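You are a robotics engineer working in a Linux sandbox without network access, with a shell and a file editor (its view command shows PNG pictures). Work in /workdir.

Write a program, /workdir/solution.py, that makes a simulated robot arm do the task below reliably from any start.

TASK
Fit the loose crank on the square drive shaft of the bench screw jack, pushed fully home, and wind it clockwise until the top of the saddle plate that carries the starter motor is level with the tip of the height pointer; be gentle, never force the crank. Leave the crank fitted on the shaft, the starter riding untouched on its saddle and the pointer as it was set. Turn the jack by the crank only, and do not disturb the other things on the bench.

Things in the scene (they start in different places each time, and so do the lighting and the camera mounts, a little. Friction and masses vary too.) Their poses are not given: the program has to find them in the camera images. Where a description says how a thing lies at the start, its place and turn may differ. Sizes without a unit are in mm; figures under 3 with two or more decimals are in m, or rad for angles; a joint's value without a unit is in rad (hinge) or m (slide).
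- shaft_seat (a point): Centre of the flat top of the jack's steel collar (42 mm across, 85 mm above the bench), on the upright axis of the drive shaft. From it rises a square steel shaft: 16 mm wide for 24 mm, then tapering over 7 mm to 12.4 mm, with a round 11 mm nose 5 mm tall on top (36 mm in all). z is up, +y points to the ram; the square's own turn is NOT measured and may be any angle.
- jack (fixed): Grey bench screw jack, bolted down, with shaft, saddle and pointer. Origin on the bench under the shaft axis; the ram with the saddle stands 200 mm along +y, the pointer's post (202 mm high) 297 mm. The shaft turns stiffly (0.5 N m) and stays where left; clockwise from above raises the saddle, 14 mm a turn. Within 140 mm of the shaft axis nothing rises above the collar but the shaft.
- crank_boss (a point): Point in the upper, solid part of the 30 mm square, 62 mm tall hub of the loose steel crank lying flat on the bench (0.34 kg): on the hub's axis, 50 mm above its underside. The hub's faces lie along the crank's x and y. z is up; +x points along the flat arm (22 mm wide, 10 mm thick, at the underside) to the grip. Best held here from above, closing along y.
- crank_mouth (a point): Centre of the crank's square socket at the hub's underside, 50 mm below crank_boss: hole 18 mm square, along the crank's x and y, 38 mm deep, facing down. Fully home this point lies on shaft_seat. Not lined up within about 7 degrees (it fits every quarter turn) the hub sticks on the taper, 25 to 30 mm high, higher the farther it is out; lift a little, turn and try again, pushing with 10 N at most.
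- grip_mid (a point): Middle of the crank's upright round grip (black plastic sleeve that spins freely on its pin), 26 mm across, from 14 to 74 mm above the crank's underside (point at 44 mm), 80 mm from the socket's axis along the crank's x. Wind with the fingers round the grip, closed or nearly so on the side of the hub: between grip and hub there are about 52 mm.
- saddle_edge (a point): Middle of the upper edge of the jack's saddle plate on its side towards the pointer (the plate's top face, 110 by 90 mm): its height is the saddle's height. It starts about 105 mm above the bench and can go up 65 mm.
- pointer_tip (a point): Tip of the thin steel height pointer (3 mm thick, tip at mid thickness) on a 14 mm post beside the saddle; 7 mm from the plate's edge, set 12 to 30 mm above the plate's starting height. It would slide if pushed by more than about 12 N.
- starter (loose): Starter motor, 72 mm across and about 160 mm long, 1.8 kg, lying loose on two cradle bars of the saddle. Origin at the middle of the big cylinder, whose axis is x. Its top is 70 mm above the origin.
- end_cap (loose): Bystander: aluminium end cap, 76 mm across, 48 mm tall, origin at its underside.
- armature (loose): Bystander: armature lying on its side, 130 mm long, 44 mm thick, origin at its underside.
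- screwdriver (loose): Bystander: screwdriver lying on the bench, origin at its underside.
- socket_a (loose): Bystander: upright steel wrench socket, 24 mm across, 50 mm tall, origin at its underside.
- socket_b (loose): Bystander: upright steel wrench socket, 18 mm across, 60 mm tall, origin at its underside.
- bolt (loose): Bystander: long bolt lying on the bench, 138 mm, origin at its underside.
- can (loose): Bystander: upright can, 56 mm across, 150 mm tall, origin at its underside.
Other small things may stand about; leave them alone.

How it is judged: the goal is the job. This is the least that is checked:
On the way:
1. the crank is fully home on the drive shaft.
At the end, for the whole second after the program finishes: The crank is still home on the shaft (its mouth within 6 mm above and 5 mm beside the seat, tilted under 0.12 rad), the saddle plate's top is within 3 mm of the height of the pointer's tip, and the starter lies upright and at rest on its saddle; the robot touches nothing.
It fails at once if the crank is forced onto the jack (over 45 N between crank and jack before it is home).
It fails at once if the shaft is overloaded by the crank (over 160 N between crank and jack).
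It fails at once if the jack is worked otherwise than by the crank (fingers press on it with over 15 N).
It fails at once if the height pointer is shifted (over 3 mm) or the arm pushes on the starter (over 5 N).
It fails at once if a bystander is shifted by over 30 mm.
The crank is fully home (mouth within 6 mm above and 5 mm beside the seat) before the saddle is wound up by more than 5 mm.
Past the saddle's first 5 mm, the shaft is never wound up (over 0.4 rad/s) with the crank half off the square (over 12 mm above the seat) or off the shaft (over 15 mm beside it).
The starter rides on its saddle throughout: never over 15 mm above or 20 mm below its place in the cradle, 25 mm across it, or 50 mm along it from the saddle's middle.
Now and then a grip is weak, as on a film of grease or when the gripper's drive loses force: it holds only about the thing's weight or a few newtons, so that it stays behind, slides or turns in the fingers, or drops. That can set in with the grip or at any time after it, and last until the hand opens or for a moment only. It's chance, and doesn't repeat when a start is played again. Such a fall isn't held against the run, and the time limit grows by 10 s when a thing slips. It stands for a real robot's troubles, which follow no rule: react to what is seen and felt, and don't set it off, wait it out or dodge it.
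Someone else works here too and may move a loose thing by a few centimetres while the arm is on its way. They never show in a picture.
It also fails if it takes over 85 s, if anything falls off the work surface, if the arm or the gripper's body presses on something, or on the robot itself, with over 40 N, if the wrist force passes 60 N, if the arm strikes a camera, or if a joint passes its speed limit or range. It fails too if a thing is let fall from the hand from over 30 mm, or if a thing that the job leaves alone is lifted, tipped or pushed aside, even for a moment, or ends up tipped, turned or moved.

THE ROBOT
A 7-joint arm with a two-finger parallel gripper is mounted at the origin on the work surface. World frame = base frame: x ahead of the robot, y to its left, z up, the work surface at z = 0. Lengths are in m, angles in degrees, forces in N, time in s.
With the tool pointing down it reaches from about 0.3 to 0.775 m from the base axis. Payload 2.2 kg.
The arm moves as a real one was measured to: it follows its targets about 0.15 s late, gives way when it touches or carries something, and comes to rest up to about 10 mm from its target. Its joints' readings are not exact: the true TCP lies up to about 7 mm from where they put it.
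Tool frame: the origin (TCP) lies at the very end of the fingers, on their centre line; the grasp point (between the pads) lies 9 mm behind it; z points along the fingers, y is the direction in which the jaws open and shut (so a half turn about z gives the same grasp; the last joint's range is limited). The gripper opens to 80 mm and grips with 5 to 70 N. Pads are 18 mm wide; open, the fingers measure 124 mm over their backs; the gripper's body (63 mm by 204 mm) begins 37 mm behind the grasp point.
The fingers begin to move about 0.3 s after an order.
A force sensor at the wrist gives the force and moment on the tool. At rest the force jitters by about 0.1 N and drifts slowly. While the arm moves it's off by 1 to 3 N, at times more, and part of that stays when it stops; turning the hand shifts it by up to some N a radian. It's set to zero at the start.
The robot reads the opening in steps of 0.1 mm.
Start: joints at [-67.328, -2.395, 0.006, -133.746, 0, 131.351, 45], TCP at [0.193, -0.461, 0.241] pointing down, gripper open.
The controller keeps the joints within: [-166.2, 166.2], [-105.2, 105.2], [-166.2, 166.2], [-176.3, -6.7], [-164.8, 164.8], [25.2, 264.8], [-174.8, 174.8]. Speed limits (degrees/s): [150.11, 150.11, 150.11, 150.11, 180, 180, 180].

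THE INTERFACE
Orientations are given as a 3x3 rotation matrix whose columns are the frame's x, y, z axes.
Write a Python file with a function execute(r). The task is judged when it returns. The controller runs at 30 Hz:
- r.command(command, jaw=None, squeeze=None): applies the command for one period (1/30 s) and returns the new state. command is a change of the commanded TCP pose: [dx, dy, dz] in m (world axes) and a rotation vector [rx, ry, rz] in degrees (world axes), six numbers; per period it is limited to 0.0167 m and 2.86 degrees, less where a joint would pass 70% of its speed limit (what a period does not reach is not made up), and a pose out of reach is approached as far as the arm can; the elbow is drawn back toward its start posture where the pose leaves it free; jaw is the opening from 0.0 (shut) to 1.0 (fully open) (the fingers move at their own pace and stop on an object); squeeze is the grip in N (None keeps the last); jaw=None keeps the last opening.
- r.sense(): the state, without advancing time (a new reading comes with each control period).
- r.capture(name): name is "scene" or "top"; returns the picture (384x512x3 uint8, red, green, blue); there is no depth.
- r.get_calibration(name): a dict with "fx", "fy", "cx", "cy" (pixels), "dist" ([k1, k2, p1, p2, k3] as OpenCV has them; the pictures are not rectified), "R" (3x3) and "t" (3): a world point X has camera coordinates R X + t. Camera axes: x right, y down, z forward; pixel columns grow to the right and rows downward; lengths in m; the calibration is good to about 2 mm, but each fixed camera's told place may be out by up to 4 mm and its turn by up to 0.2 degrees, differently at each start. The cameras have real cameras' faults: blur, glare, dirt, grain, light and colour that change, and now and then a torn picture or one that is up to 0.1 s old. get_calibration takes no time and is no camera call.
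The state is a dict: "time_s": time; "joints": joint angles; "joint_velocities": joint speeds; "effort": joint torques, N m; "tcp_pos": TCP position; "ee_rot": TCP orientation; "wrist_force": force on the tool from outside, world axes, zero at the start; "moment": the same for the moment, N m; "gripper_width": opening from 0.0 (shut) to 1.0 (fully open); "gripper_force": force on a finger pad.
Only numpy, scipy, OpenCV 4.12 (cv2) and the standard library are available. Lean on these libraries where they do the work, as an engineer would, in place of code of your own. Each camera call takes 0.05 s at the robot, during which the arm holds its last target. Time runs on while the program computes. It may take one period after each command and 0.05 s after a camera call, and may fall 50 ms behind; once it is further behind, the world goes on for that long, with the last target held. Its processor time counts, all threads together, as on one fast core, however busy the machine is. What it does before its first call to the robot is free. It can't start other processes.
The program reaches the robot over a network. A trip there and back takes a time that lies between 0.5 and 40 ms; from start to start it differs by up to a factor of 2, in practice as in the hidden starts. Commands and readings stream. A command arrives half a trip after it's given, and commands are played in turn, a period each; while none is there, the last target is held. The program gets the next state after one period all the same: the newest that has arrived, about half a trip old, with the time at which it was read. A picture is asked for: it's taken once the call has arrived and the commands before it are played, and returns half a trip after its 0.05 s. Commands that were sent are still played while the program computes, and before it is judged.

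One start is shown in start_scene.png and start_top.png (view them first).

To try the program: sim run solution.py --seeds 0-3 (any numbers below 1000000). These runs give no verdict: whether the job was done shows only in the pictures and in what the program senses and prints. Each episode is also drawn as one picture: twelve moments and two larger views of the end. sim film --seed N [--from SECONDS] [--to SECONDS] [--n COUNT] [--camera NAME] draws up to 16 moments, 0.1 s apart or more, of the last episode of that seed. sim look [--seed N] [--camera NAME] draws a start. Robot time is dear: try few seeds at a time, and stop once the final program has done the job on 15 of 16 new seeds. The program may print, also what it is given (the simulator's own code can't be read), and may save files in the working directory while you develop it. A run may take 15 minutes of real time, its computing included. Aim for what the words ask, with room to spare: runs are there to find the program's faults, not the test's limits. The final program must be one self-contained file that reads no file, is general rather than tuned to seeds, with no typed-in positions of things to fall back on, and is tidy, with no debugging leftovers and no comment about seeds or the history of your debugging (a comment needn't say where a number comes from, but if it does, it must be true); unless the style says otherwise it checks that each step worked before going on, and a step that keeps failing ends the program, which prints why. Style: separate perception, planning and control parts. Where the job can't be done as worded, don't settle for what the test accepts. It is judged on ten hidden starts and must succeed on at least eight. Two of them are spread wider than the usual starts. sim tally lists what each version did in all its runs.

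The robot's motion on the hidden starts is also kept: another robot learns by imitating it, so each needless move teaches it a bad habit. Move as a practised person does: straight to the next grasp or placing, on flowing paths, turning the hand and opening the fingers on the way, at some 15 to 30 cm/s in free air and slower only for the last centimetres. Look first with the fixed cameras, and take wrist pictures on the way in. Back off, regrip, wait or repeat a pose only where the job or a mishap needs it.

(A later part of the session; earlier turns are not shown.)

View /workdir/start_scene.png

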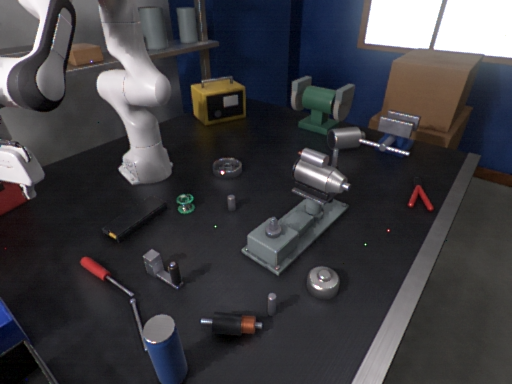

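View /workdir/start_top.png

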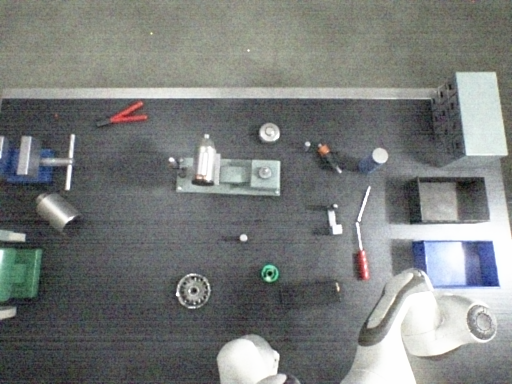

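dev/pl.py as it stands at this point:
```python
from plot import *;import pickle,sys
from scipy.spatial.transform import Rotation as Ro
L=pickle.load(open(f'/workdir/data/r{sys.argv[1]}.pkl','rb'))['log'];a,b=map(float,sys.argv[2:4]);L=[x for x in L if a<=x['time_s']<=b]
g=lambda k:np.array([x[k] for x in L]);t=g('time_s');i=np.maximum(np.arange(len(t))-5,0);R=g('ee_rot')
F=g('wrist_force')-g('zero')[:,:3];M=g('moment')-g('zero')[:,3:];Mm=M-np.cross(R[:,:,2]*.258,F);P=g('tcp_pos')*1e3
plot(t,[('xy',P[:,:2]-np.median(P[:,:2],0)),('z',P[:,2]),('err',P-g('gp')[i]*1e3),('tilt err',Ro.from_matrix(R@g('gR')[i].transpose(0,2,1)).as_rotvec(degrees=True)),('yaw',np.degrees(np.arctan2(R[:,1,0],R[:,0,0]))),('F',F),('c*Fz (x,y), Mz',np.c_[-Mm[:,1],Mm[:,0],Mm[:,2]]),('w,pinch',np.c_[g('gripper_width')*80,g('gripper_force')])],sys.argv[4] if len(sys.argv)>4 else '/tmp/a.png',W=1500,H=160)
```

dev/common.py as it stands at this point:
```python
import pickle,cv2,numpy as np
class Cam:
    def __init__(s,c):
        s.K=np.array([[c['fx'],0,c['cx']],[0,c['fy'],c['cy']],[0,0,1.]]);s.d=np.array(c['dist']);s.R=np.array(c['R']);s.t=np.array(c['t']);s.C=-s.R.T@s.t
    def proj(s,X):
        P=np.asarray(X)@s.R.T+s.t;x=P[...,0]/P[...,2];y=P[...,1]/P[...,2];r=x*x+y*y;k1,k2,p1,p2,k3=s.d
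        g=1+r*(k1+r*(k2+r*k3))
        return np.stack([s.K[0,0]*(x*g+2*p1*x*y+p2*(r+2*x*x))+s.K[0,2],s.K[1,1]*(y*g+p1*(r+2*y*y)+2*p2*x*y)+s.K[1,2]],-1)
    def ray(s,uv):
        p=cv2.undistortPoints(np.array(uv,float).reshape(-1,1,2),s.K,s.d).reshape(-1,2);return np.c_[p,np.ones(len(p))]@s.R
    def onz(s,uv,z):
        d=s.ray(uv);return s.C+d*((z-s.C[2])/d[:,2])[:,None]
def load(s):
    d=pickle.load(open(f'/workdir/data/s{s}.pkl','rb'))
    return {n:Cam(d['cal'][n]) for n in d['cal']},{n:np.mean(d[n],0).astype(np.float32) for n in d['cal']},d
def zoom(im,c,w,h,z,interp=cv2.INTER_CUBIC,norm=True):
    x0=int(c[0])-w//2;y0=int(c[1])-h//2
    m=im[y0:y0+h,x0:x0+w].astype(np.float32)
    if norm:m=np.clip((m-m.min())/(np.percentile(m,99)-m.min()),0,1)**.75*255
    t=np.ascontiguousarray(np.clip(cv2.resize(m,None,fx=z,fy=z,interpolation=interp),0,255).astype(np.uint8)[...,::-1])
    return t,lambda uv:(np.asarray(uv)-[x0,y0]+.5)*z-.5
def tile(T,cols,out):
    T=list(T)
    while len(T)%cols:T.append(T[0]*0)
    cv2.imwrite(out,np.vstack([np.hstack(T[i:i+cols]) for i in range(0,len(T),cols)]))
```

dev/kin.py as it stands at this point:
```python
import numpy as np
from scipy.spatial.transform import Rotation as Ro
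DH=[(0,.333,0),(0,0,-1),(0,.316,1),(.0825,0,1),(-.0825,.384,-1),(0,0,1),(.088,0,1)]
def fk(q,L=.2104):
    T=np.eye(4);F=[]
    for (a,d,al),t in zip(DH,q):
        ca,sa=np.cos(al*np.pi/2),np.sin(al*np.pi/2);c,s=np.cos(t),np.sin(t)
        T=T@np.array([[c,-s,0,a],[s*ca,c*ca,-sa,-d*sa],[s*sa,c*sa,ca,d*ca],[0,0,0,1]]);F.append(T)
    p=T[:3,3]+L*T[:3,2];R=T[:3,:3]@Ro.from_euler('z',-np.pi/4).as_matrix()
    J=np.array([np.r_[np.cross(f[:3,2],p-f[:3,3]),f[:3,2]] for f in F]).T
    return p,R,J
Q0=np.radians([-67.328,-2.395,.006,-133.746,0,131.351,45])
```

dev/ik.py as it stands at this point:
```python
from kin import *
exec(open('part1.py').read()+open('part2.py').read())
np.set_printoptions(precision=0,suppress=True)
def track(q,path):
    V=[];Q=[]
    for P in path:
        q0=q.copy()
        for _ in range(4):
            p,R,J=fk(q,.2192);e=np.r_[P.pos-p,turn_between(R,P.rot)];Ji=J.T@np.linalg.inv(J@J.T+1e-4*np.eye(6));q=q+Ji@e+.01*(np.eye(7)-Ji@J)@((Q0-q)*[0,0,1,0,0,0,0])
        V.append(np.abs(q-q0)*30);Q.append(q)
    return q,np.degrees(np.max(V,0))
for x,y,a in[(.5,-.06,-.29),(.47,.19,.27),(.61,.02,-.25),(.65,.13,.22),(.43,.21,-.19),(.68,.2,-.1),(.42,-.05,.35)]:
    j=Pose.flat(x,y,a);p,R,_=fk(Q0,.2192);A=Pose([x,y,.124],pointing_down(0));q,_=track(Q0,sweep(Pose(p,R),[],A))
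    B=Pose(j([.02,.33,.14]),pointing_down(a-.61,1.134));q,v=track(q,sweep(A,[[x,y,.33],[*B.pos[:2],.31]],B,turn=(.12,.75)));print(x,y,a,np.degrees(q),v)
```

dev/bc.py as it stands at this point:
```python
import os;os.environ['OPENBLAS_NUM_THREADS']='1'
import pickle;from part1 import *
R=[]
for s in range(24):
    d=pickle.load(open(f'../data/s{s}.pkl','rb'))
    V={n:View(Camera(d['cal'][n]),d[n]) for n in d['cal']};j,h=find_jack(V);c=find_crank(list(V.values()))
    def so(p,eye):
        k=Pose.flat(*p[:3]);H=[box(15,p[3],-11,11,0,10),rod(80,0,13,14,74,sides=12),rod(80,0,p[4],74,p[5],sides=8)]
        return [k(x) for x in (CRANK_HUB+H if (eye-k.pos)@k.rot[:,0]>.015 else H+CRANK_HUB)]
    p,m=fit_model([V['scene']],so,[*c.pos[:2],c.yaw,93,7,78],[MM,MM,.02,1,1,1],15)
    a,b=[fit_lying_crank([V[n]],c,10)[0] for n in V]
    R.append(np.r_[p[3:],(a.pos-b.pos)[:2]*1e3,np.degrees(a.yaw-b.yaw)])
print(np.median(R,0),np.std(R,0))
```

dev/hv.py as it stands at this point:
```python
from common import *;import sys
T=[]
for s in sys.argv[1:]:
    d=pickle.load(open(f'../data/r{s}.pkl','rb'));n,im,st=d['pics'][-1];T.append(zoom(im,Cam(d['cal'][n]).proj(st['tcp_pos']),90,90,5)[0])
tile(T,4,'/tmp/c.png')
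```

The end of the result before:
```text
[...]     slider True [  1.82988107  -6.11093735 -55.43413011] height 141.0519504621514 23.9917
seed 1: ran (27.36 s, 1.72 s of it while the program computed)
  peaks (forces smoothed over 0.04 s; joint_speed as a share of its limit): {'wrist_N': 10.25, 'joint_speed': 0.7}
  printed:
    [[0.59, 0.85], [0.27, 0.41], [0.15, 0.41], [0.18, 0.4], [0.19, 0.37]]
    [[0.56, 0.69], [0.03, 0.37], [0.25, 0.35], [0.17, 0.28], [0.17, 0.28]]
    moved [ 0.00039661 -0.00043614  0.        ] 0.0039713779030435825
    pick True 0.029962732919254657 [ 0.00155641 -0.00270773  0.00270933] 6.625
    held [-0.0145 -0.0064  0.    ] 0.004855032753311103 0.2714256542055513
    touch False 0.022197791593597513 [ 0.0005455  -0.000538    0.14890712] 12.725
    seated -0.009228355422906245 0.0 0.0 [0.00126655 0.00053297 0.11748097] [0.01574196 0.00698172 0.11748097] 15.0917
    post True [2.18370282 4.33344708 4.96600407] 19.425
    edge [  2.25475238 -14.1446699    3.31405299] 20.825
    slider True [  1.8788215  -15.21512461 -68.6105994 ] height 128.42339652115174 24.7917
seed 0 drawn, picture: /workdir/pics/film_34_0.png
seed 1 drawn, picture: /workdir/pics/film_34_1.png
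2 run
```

```bash
cd /workdir/dev; python3 pl.py 0 19 25 /tmp/a.png; cat > hv.py <<'E'
import os;os.environ['OPENBLAS_NUM_THREADS']='1'
from common import *;import sys
T=[]
for s in sys.argv[1:]:
    d=pickle.load(open(f'../data/r{s}.pkl','rb'))
    for k in(6,8):
        n,im,st=d['pics'][k];T.append(zoom(im,Cam(d['cal'][n]).proj(st['tcp_pos']),110,110,7)[0])
tile(T,2,'/tmp/c.png')
E
python3 hv.py 0 1; cat > ik.py <<'E'
from kin import *
exec(open('part1.py').read()+open('part2.py').read())
np.set_printoptions(precision=0,suppress=True,linewidth=200)
def track(q,path):
    V=[];Q=[]
    for P in path:
        q0=q.copy()
        for _ in range(4):
            p,R,J=fk(q,.2192);e=np.r_[P.pos-p,turn_between(R,P.rot)];Ji=J.T@np.linalg.inv(J@J.T+1e-4*np.eye(6));q=q+Ji@e+.01*(np.eye(7)-Ji@J)@((Q0-q)*[0,0,1,0,0,0,0])
        V.append(np.abs(q-q0)*30);Q.append(q)
    return q,np.degrees(np.max(V,0))
if __name__=='__main__':
  for al,fl in((5,0),(22,0),(22,1)):
   print(al,fl)
   for cx,cy,a in[(.64,.335,-.29),(.64,.335,0),(.64,.335,.29),(.6,.3,-.2),(.44,.335,-.29),(.64,.065,-.29),(.44,.065,.29),(.44,.065,-.29),(.54,.2,0)]:
    x,y=cx+.13*np.sin(a),cy-.13*np.cos(a)
    j=Pose.flat(x,y,a);p,R,_=fk(Q0,.2192);A=Pose([x,y,.124],pointing_down(1.3*fl));q,_=track(Q0,sweep(Pose(p,R),[],A))
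    B=Pose(j([.01,.33+.023*(al<10),.14]),pointing_down(a-np.radians(al),1.134)@rot_z(np.pi*fl));q,v=track(q,sweep(A,[[x,y,.33],[*B.pos[:2],.31]],B,turn=(.12,.75)));print(cx,cy,a,np.degrees(q),v,round(np.linalg.norm(B([0,0,-.2192])-[0,0,.333]),3))
E
python3 ik.py; python3 - <<'E'
import pickle,numpy as np
for s in(0,1):
    L=pickle.load(open(f'/workdir/data/r{s}.pkl','rb'))['log'];print(L[-60]['joints'].round())
E
cd ..; sim film --seed 0 --from 23.9 --to 24 --n 1 --camera top
```

View /tmp/a.png

View /tmp/c.png

```text
5 0
0.64 0.335 -0.29 [ 62.  90. -62. -30.  -2. 126. 134.] [ 664.  389.  303. 1402.  319.  633.  199.] 0.82
0.64 0.335 0 [ 50.  60.  -6. -65. -83. 137. 160.] [ 47.  38.  33.  39. 106.  49. 116.] 0.739
0.64 0.335 0.29 [  52.   47.   -7.  -86. -108.  149.  178.] [ 67.  32.  63.  39. 155.  72. 164.] 0.652
0.6 0.3 -0.2 [ 48.  59.  -1. -67. -82. 126. 162.] [ 38.  44.  16.  46. 102.  34. 113.] 0.744
0.44 0.335 -0.29 [ 54.  50.   8. -82. -81. 109. 173.] [ 42.  53.  24.  49. 103.  60. 114.] 0.708
0.64 0.065 -0.29 [  27.   43.    1.  -94. -102.  135.  177.] [ 38.  34.  21.  27. 163.  60. 183.] 0.641
0.44 0.065 0.29 [  32.   38.   22. -152.   40.  259.   39.] [ 48.  92.  98.  43.  82. 108.  52.] 0.324
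0.44 0.065 -0.29 [ -66.  -71.  107. -137.  -13.  179.  148.] [ 90.  57. 122.  29.  41.  64. 106.] 0.49
0.54 0.2 0 [  36.   33.   11. -111. -110.  129.  184.] [ 35.  36.  24.  25. 186.  57. 191.] 0.573
22 0
0.64 0.335 -0.29 [ 63.  89. -57. -30.  -5. 109. 141.] [1488.  956.  481. 3229.  609. 1458.  246.] 0.857
0.64 0.335 0 [ 52.  65.  -4. -56. -72. 119. 158.] [ 42.  45.  22.  48.  84.  35. 102.] 0.774
0.64 0.335 0.29 [ 53.  48.  -5. -85. -91. 135. 171.] [ 49.  32.  33.  36. 120.  57. 132.] 0.683
0.6 0.3 -0.2 [ 50.  66.  -1. -54. -70. 108. 160.] [ 37.  53.  10.  60.  81.  48. 103.] 0.78
0.44 0.335 -0.29 [ 56.  56.   7. -71. -70.  95. 173.] [ 48.  62.  23.  64.  82.  70. 106.] 0.744
0.64 0.065 -0.29 [ 29.  45.   2. -90. -86. 121. 174.] [ 36.  39.   8.  34. 113.  57. 143.] 0.676
0.44 0.065 0.29 [ -46.  -73.  109. -161.    1.  200.  138.] [ 69.  49. 128.  43.  28.  83.  78.] 0.354
0.44 0.065 -0.29 [ -68.  -66.  109. -132.  -13.  158.  152.] [ 62.  43.  95.  34.  44.  44. 111.] 0.526
0.54 0.2 0 [  40.   36.   10. -107.  -93.  117.  182.] [ 38.  41.  20.  28. 128.  65. 150.] 0.607
22 1
0.64 0.335 -0.29 [ 58.  93. -61. -17.  -1. 103. -39.] [1689. 1143.  218. 3699.  327. 1633.  236.] 0.857
0.64 0.335 0 [ 50.  65.  -1. -55. -75. 118. -22.] [26. 42.  6. 45. 44. 29. 12.] 0.774
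0.64 0.335 0.29 [ 50.  48.  -1. -85. -93. 133.  -9.] [23. 30.  6. 22. 55. 26. 15.] 0.683
0.6 0.3 -0.2 [ 49.  66.   1. -54. -71. 108. -20.] [25. 46.  7. 51. 50. 32. 16.] 0.78
0.44 0.335 -0.29 [ 58.  56.   4. -71. -68.  96.  -7.] [27. 44. 12. 46. 52. 48. 23.] 0.744
0.64 0.065 -0.29 [ 29.  45.   2. -90. -87. 121.  -6.] [25. 35.  4. 29. 60. 30. 14.] 0.676
0.44 0.065 0.29 [  16.    8.   30. -153. -118.  123.   23.] [ 34.  56.  41.  19. 124.  60.  99.] 0.354
0.44 0.065 -0.29 [  27.   25.   17. -125.  -88.  110.   11.] [31. 52. 23. 27. 70. 44. 30.] 0.526
0.54 0.2 0 [  43.   35.    6. -107.  -91.  119.    2.] [23. 36.  7. 25. 55. 33. 16.] 0.607
[  65.   41.  -34. -103.  -56.  124.  174.]
[ 101.   44.  -43. -108.  -53.  132.  174.]
picture: /workdir/pics/part_2_0.png
```

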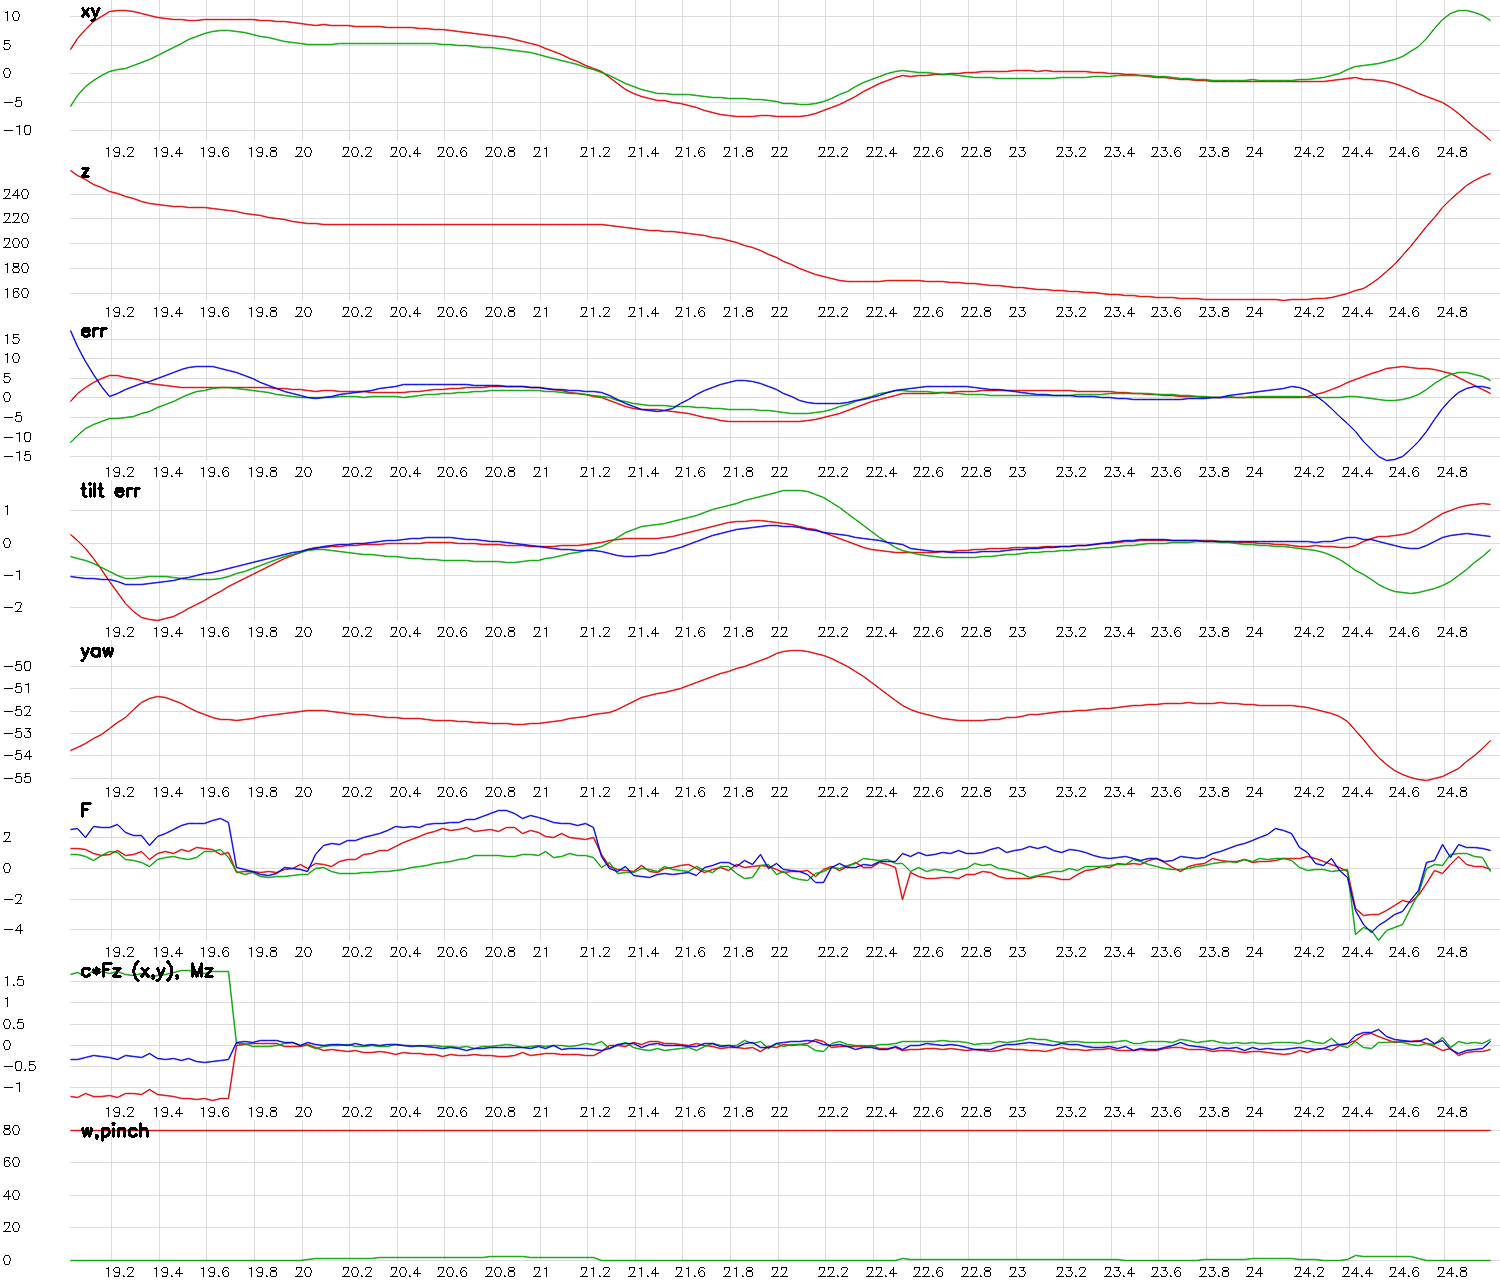

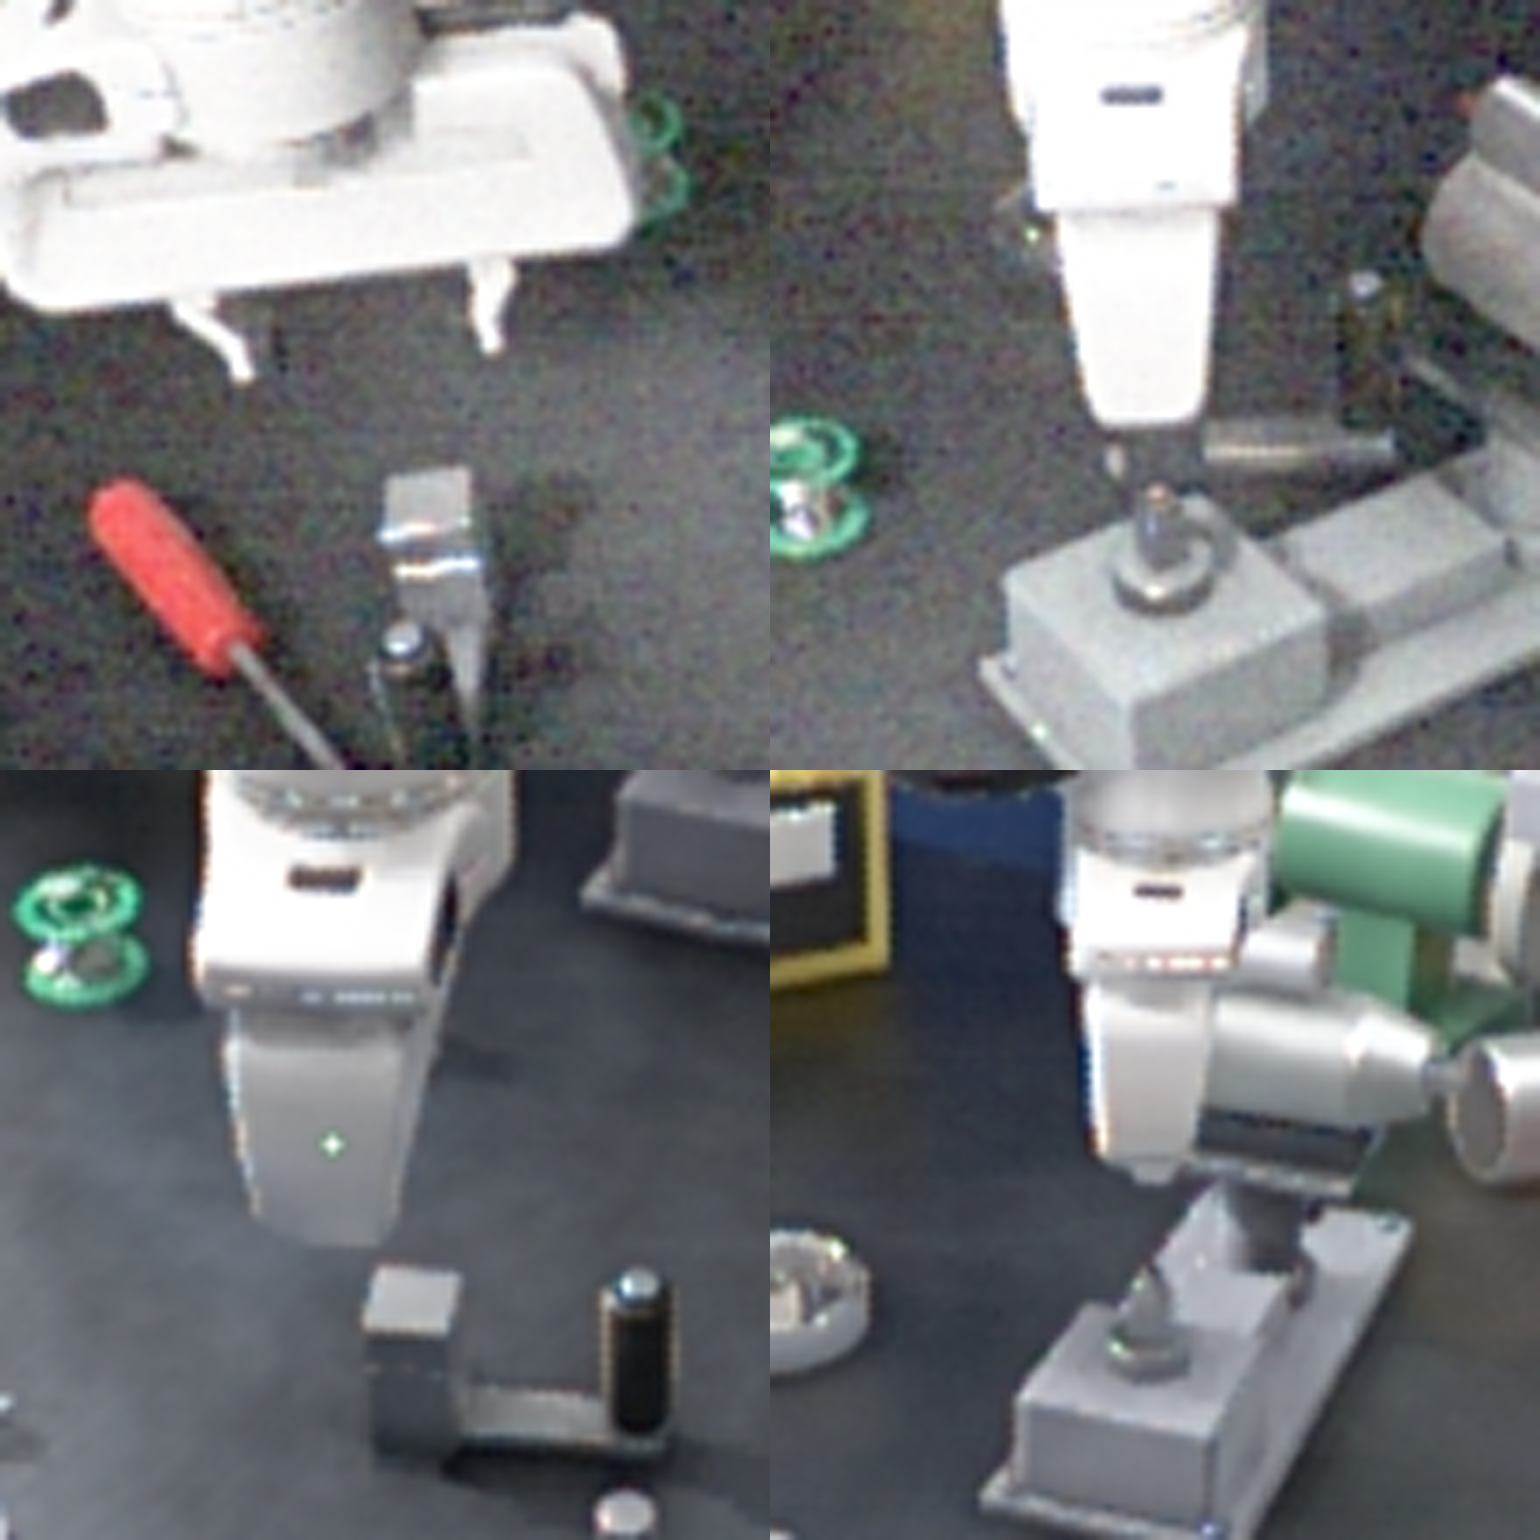

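```bash
cd /workdir/dev; python3 pl.py 1 3 11 /tmp/a.png; cd ..; sim film --seed 1 --from 6 --to 9.5 --n 8
```

View /tmp/a.png

```text
picture: /workdir/pics/part_3_1.png
```

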